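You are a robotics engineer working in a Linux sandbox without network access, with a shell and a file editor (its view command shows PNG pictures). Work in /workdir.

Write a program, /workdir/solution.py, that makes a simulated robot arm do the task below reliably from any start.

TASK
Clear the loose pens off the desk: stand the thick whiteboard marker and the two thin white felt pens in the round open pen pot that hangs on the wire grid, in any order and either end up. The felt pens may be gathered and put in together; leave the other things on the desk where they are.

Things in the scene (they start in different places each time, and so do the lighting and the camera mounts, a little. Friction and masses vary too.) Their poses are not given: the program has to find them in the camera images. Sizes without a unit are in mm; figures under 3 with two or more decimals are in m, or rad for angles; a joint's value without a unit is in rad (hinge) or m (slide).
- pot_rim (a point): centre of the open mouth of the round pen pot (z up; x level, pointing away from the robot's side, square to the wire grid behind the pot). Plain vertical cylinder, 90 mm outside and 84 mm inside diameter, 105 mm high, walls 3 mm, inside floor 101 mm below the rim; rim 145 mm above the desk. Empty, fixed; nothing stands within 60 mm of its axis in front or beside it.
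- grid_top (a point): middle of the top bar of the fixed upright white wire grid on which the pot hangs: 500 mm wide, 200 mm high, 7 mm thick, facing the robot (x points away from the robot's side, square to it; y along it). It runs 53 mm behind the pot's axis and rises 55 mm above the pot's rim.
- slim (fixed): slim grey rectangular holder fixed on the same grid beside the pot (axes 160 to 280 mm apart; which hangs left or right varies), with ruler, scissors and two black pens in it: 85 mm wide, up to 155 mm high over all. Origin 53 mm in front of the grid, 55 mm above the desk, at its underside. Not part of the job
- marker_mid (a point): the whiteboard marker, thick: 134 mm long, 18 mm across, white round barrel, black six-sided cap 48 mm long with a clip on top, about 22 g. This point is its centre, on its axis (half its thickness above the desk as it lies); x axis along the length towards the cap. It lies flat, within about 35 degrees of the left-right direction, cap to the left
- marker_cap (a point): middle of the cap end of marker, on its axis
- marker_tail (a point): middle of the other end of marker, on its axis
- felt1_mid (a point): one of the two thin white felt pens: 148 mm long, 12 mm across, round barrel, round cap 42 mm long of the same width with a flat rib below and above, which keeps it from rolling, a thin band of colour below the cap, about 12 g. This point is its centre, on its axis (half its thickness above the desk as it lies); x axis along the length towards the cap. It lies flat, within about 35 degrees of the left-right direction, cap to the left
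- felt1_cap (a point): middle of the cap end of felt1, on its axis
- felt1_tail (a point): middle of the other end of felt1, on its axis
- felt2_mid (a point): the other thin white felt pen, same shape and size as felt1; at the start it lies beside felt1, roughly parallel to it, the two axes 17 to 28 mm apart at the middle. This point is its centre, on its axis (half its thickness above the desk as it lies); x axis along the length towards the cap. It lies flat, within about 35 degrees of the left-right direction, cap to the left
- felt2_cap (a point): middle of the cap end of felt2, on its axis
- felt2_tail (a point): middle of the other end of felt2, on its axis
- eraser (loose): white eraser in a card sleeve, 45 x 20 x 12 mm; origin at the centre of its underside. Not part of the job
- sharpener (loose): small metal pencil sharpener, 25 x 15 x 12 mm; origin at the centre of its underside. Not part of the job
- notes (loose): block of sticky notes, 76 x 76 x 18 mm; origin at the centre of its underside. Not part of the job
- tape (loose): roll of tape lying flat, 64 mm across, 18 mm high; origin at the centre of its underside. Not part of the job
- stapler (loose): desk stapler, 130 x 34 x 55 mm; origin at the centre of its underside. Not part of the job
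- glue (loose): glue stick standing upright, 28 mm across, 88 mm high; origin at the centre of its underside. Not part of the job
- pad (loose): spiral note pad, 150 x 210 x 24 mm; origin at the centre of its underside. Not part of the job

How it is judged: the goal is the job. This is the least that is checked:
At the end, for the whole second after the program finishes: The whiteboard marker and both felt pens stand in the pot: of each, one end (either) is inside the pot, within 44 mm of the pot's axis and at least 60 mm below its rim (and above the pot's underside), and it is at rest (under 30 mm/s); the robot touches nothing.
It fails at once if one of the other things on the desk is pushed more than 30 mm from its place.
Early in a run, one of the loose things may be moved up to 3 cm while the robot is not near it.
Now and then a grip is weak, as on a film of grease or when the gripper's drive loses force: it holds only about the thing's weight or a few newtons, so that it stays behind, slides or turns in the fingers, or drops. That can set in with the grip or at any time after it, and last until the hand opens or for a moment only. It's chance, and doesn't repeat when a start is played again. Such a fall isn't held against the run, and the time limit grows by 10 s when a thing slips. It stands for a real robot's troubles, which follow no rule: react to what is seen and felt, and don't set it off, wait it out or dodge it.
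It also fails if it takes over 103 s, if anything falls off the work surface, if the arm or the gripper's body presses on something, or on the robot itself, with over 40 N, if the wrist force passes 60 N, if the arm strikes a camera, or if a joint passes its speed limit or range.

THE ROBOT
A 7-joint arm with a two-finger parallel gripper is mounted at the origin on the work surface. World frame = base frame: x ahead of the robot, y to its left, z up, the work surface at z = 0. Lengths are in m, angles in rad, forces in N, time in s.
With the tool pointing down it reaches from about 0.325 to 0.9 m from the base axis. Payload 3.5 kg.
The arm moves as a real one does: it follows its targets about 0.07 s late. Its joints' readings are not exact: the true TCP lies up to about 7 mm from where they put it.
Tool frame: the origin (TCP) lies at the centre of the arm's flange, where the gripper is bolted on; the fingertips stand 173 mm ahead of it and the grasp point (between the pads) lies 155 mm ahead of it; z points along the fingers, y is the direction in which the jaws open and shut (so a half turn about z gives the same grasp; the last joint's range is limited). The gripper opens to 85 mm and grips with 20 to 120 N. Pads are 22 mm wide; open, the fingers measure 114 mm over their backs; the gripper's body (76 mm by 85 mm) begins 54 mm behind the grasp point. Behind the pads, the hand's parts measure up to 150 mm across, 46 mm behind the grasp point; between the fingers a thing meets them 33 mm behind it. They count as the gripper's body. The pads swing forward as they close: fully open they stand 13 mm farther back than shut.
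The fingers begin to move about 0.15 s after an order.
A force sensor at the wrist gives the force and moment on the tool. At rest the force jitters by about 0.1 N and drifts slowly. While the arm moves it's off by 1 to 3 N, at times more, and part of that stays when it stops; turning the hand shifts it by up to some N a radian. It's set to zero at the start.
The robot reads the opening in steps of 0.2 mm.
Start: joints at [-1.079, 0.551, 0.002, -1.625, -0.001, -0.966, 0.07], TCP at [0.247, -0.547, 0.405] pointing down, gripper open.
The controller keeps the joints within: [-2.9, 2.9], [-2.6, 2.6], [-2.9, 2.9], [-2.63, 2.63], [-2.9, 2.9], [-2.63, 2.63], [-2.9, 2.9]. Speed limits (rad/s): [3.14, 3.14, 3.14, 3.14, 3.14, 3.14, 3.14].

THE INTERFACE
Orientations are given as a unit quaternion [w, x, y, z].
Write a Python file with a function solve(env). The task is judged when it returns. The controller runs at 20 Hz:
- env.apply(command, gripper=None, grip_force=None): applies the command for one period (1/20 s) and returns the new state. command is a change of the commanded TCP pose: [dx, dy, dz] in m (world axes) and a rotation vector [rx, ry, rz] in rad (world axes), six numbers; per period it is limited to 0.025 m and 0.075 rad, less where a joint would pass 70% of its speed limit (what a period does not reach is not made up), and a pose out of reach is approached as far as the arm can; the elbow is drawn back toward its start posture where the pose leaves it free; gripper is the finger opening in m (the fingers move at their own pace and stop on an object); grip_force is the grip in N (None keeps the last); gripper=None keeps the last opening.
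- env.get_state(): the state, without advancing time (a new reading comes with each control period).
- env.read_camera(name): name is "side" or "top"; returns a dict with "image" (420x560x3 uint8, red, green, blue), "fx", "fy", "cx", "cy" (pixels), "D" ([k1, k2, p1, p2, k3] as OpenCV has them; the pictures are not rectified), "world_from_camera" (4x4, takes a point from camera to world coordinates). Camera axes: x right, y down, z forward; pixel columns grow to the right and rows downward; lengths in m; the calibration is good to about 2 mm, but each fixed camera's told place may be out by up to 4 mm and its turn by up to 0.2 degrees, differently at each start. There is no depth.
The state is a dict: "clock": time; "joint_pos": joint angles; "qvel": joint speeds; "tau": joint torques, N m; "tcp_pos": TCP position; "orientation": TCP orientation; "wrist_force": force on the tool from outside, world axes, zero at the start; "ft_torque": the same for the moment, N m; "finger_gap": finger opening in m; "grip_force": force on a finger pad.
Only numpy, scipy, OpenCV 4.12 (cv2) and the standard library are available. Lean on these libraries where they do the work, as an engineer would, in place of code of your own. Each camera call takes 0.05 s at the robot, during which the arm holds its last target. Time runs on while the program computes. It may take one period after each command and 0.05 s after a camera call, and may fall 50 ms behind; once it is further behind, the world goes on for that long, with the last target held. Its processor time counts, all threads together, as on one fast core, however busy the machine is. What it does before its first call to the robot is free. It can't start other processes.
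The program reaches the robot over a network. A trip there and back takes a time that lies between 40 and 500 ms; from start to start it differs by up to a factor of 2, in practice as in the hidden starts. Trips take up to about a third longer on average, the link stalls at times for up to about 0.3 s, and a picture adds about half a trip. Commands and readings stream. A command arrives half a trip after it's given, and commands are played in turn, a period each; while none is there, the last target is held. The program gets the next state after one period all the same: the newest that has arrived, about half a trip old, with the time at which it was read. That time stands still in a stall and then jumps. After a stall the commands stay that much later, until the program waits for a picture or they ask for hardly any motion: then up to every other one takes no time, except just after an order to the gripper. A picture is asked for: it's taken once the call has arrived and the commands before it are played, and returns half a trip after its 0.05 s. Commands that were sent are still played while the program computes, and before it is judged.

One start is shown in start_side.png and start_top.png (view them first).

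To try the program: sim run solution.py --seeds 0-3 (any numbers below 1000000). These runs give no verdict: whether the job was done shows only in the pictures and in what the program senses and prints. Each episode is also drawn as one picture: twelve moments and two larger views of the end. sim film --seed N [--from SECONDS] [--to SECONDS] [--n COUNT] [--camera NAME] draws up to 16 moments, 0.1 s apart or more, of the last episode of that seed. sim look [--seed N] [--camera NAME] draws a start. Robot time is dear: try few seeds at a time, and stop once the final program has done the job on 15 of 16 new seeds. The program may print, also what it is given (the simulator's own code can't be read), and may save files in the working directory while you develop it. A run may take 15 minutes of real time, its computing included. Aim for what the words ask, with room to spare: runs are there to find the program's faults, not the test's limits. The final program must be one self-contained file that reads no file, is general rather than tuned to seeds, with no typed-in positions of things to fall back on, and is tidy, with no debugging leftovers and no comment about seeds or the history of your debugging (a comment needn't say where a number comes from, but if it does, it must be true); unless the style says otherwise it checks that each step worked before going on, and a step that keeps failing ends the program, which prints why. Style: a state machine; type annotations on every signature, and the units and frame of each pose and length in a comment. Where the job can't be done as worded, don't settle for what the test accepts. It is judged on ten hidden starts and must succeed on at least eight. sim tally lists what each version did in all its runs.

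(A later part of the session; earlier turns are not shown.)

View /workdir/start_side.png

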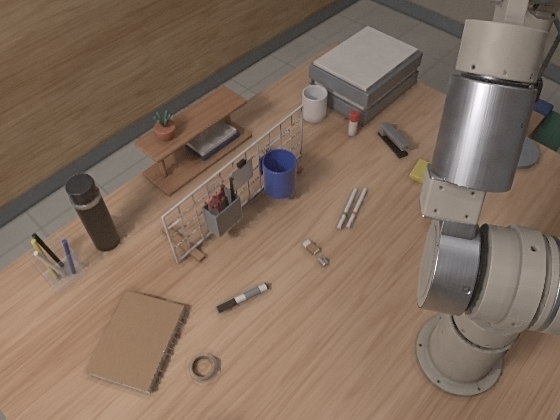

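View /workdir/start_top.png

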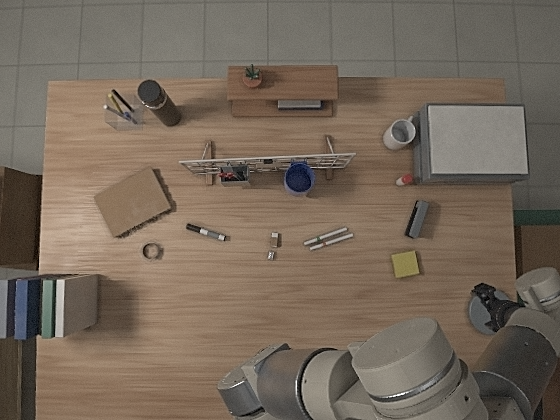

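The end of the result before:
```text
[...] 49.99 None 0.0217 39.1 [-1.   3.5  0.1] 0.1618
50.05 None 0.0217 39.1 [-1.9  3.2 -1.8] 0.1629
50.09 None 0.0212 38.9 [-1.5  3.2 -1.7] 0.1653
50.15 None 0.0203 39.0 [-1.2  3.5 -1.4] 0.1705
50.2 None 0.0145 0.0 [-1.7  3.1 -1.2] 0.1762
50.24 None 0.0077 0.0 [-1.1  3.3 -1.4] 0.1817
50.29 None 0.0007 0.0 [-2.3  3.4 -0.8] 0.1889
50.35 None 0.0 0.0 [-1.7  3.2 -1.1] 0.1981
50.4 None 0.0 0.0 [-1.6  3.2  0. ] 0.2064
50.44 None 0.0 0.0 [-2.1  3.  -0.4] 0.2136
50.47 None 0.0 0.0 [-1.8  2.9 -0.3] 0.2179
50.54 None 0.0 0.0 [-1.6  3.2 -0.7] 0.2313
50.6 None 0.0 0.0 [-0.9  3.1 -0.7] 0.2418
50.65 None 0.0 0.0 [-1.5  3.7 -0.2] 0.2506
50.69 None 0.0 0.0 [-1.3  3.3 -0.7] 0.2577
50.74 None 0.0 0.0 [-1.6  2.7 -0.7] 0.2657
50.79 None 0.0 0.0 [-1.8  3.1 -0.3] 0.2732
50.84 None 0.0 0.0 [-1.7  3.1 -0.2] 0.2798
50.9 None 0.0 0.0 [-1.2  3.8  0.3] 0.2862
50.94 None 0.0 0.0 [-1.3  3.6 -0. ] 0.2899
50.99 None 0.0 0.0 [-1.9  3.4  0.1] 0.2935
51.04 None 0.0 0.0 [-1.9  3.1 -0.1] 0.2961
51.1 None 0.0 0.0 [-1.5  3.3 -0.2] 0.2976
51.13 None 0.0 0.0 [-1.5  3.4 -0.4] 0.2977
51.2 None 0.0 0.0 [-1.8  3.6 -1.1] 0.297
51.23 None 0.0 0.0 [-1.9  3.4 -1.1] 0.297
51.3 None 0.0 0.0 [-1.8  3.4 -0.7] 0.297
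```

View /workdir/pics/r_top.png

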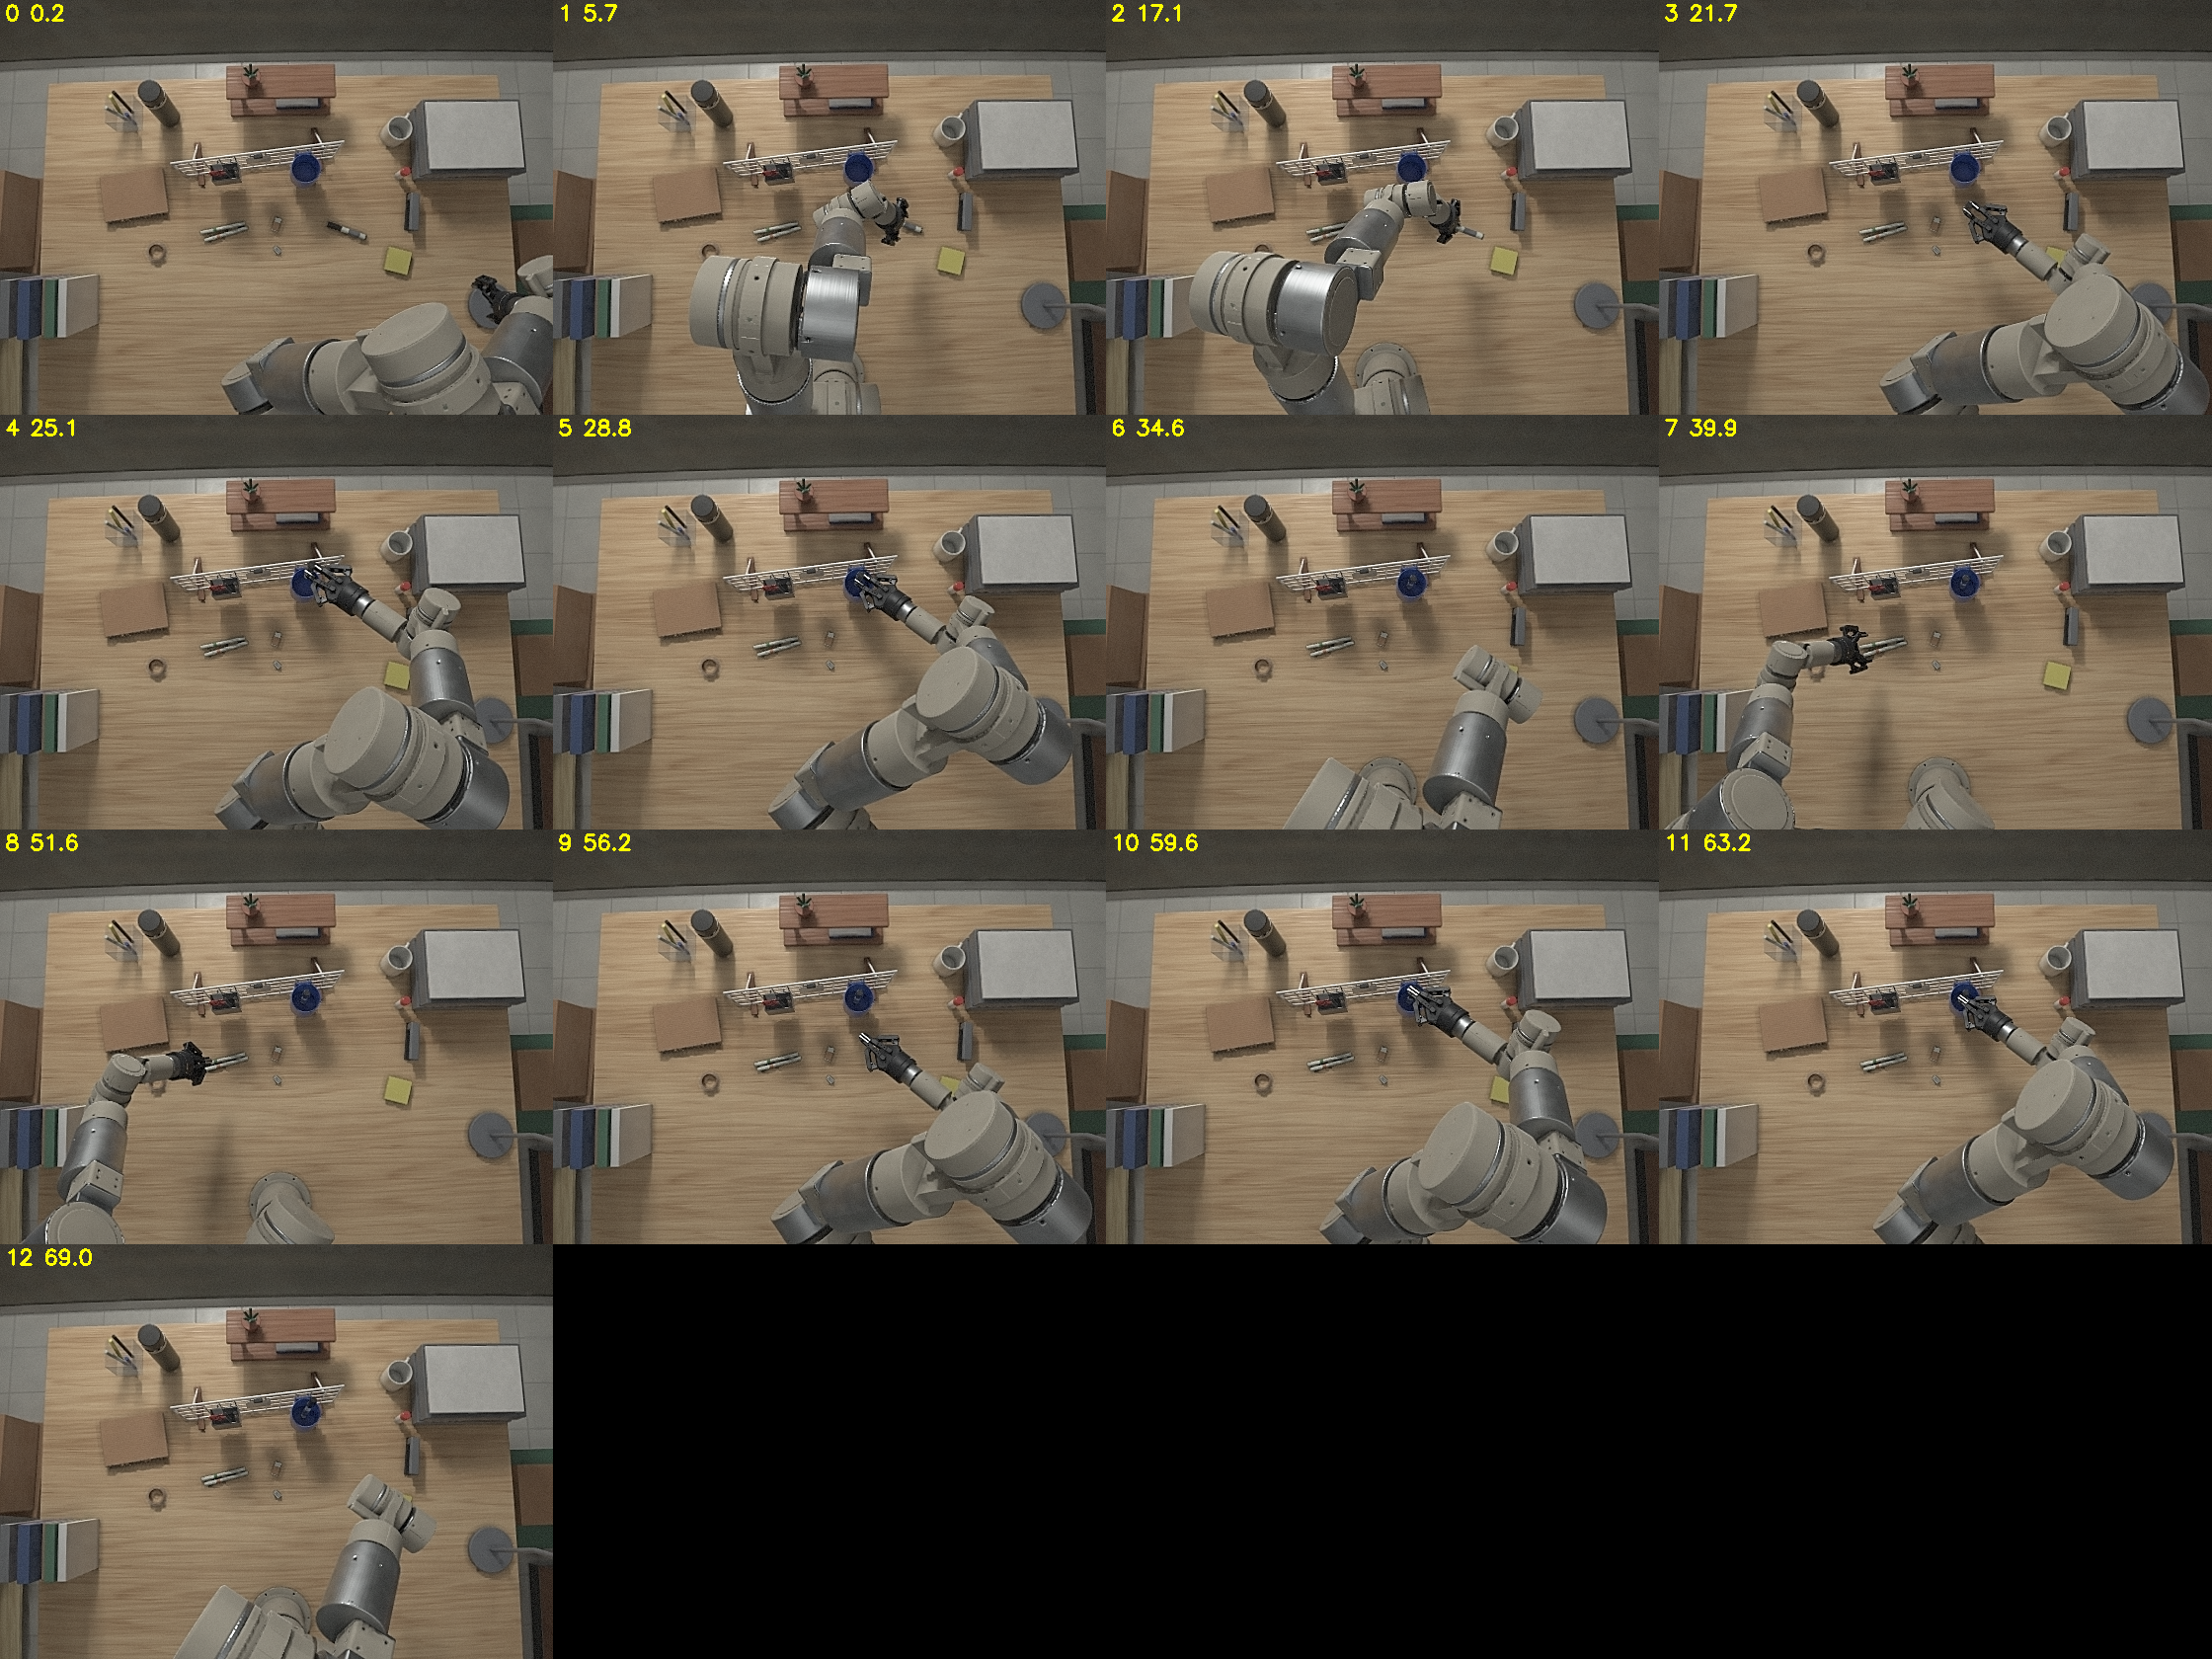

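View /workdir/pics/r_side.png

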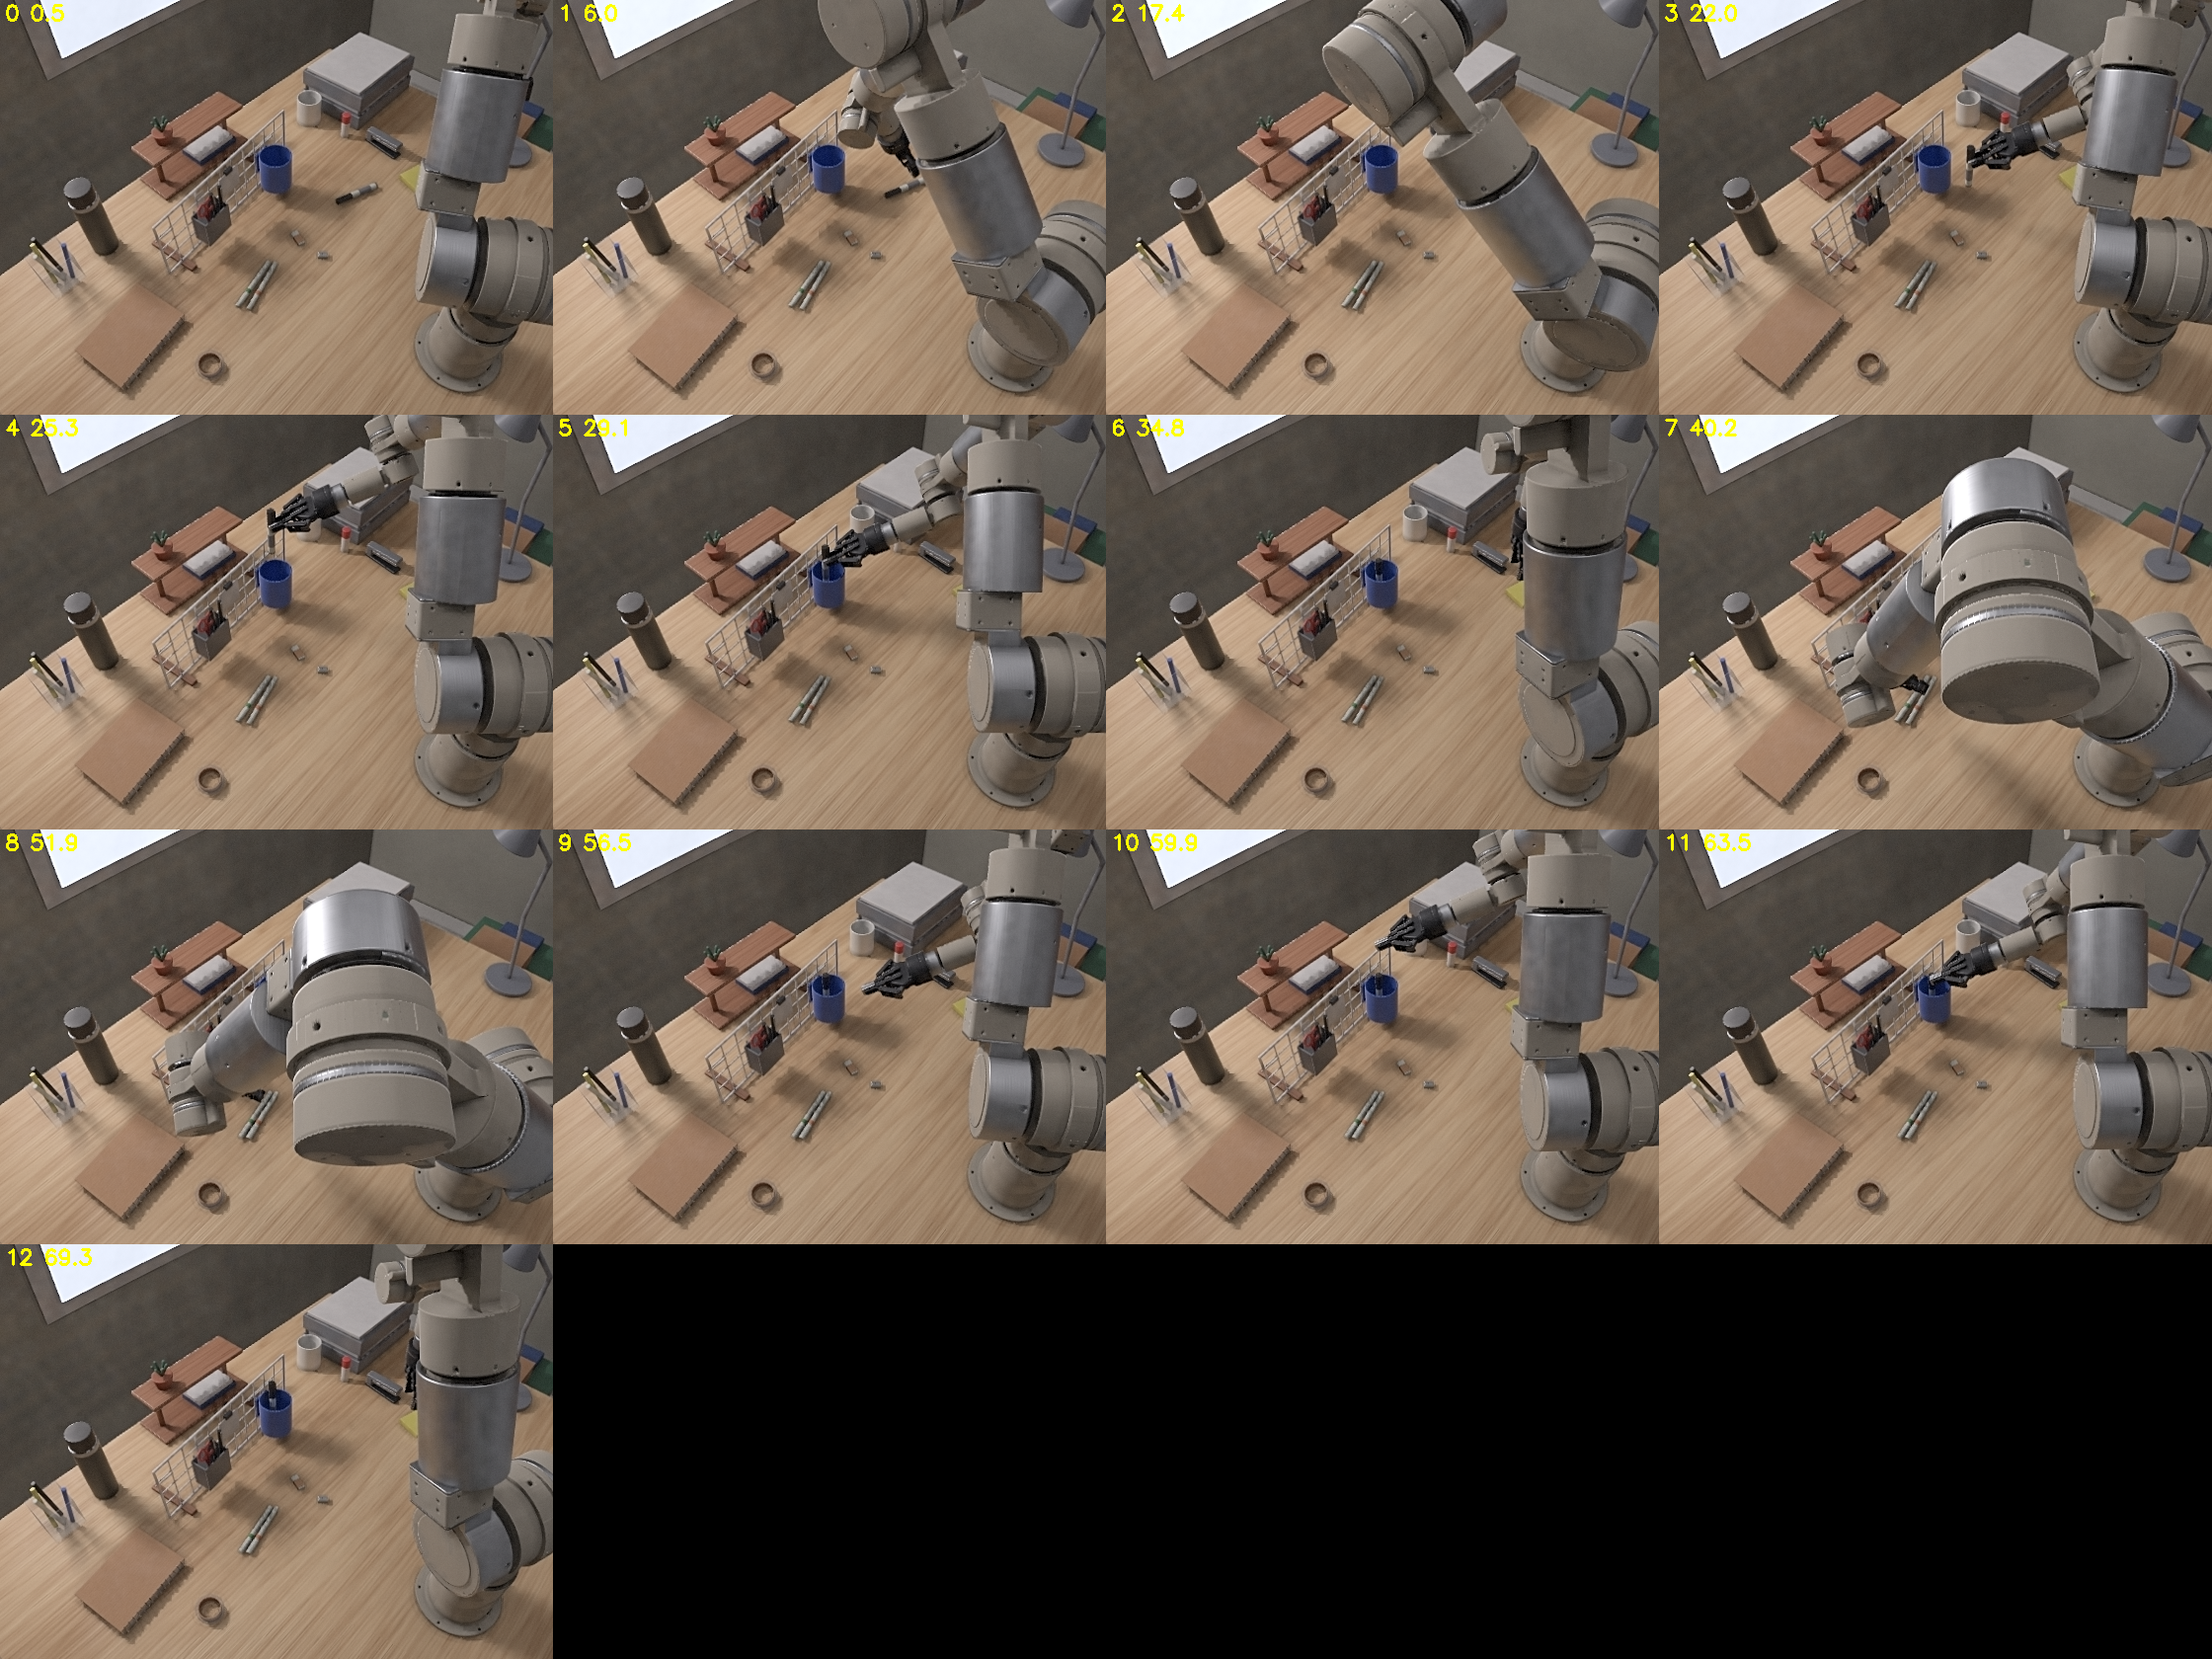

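```bash
cd /workdir; cat > dev/kin.py <<'E'
import pickle,numpy as np
from scipy.spatial.transform import Rotation as Rot
from scipy.optimize import least_squares
log,_=pickle.load(open('/workdir/data/probe1.pkl','rb'))
S=[s for _,_,s in log][::4]
Q=np.array([s['joint_pos'] for s in S]);P=np.array([s['tcp_pos'] for s in S]);R=Rot.from_quat([s['orientation'] for s in S],scalar_first=True)
import itertools
best=[]
for sg in itertools.product((1,-1),repeat=7):
    r=Rot.identity(len(Q))
    for i in range(7): r=r*Rot.from_euler('zyzyzyz'[i],sg[i]*Q[:,i])
    E=r.inv()*R; best.append(((E*E[0].inv()).magnitude().max(),sg,E[0].as_rotvec()))
best.sort(key=lambda b:b[0]); print(best[:3])
sg=best[0][1]
r=Rot.identity(len(Q));M=[]
for i in range(7):
    r=r*Rot.from_euler('zyzyzyz'[i],sg[i]*Q[:,i]); M.append(r.as_matrix())
names=[(0,0),(0,1),(0,2),(1,0),(1,2),(2,0),(2,1),(3,0),(3,2),(4,0),(4,1),(5,0),(5,2),(6,0),(6,1)]
A=np.stack([M[i][:,:,j].ravel() for i,j in names],1); x,res,rk,sv=np.linalg.lstsq(A,P.ravel(),rcond=None)
print(dict(zip(names,x.round(4))),np.abs(A@x-P.ravel()).max(),rk)
E
python3 dev/kin.py; sim film --seed 1 --from 48.8 --to 50.6 --n 8 --camera top
```

```text
[(np.float64(8.609317330733525e-16), (1, 1, 1, -1, 1, -1, 1), array([-1.43041282e-17, -1.01150621e-16,  3.14124510e+00])), (np.float64(0.873014241684996), (1, 1, -1, -1, 1, -1, 1), array([3.84201993e-04, 5.45538730e-03, 3.13557063e+00])), (np.float64(1.1978810737478105), (1, 1, 1, 1, -1, -1, -1), array([ 3.12956558e+00,  5.30587465e-04, -1.67842848e-01]))]
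{(0, 0): np.float64(-0.0), (0, 1): np.float64(0.1172), (0, 2): np.float64(0.3439), (1, 0): np.float64(0.0), (1, 2): np.float64(0.5265), (2, 0): np.float64(0.0), (2, 1): np.float64(-0.0943), (3, 0): np.float64(0.0), (3, 2): np.float64(0.3921), (4, 0): np.float64(0.0), (4, 1): np.float64(-0.0643), (5, 0): np.float64(0.0), (5, 2): np.float64(0.1645), (6, 0): np.float64(-0.0), (6, 1): np.float64(0.0)} 8.881784197001252e-16 15
picture: /workdir/pics/part_0_1.png
```

View /workdir/pics/part_0_1.png

```bash
cd /workdir; cat > dev/emu.py <<'E'
import pickle,numpy as np
from scipy.spatial.transform import Rotation as Rot
SG=(1,1,1,-1,1,-1,1); OFF=np.array([[0,.1172,.3439],[0,0,.5265],[0,-.0943,0],[0,0,.3921],[0,-.0643,0],[0,0,.1645],[0,0,0]])
Q0=np.array([-1.079, 0.551, 0.002, -1.625, -0.001, -0.966, 0.07]); LIM=np.array([2.9,2.6,2.9,2.63,2.9,2.63,2.9])
def fk(q):
    R=np.eye(3);p=np.zeros(3);ax=[];ps=[]
    for i in range(7):
        c,s=np.cos(q[i]*SG[i]),np.sin(q[i]*SG[i])
        ax.append(R[:,2 if i%2==0 else 1]*SG[i]);ps.append(p)
        R=R@(np.array([[c,-s,0],[s,c,0],[0,0,1]]) if i%2==0 else np.array([[c,0,s],[0,1,0],[-s,0,c]]));p=p+R@OFF[i]
    ax=np.array(ax);ps=np.array(ps)
    return p,R@np.diag([-1,-1,1]),np.vstack([np.cross(ax,p-ps).T,ax.T]),ps
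def ik(q,p,R,k=.05,w=np.ones(7)):
    for it in range(3):
        a,b,J,_=fk(q); e=np.r_[p-a,Rot.from_matrix(R@b.T).as_rotvec()]
        Ji=J.T@np.linalg.inv(J@J.T+1e-4*np.eye(6))
        q=np.clip(q+Ji@e+(it==0)*k*(np.eye(7)-np.linalg.pinv(J)@J)@(w*(Q0-q)),-LIM,LIM)
    return q
if __name__=='__main__':
    log,_=pickle.load(open('/workdir/data/probe1.pkl','rb'))
    for k,w in [(k,w) for k in (0,.01,.03,.1,.3) for w in (np.ones(7),np.array([0,0,1,0,0,0,0]))]:
        q=Q0.copy();E=[]
        for c,g,s in log:
            q=ik(q,s['tcp_pos'],Rot.from_quat(s['orientation'],scalar_first=True).as_matrix(),k,w);E.append(np.abs(q-s['joint_pos']).max())
        print(k,w,np.mean(E),np.max(E))
    print(min(np.linalg.norm(fk(s['joint_pos'])[3]-[0,.58,1.03],axis=1).min() for c,g,s in log))
E
python3 dev/emu.py
```

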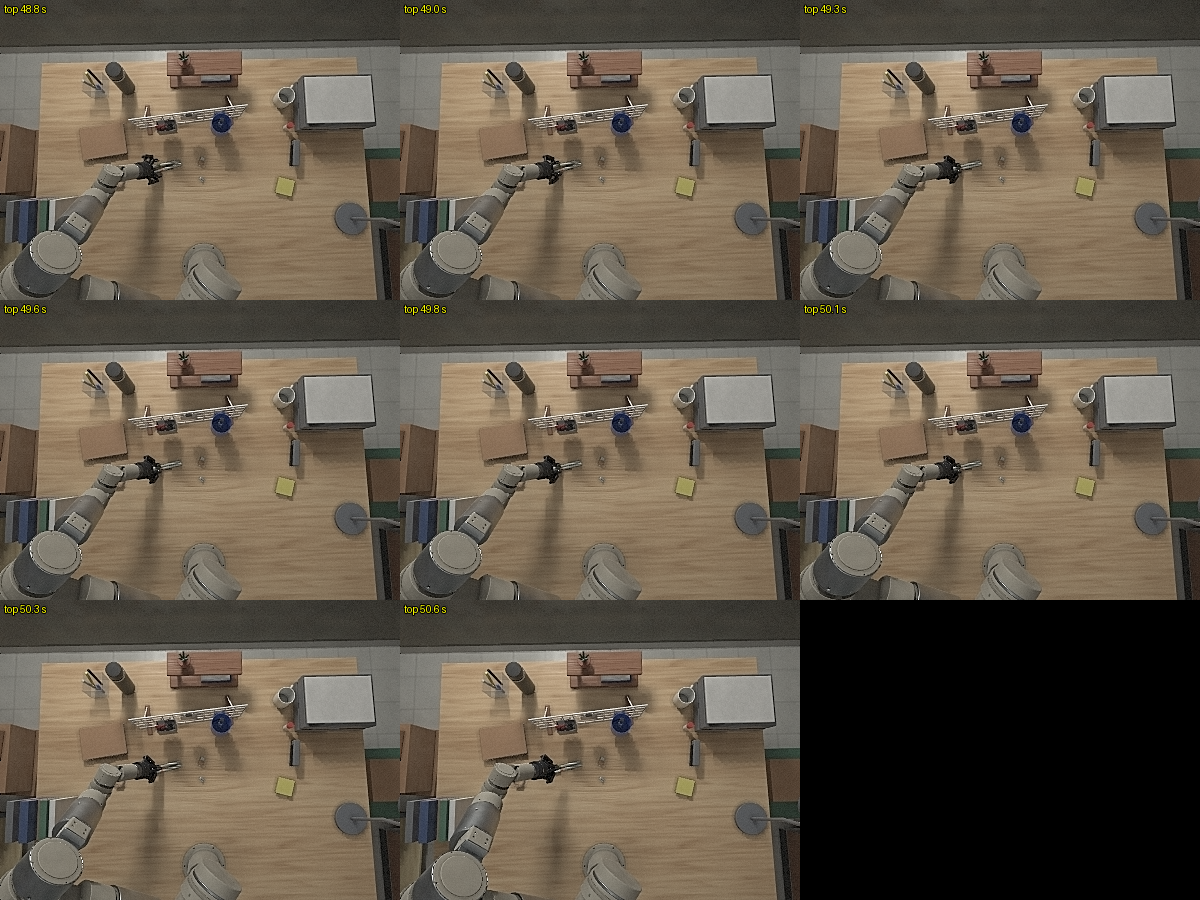

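```text
0 [1. 1. 1. 1. 1. 1. 1.] 1.0976874124409577 2.2046550917546517
0 [0 0 1 0 0 0 0] 1.0976874124409577 2.2046550917546517
0.01 [1. 1. 1. 1. 1. 1. 1.] 1.0792210023320963 2.0734076910281805
0.01 [0 0 1 0 0 0 0] 0.33609724925396767 0.8912727045553617
0.03 [1. 1. 1. 1. 1. 1. 1.] 1.1189240298592642 2.211940949657767
0.03 [0 0 1 0 0 0 0] 0.29578566096721304 0.8444730278754462
0.1 [1. 1. 1. 1. 1. 1. 1.] 1.114601326077296 1.9712450239418784
0.1 [0 0 1 0 0 0 0] 0.335098375199188 0.857269978308107
0.3 [1. 1. 1. 1. 1. 1. 1.] 1.1067932284325062 2.0965478338704413
0.3 [0 0 1 0 0 0 0] 0.34661527662106667 0.8597248066748074
0.3888045943702971
```

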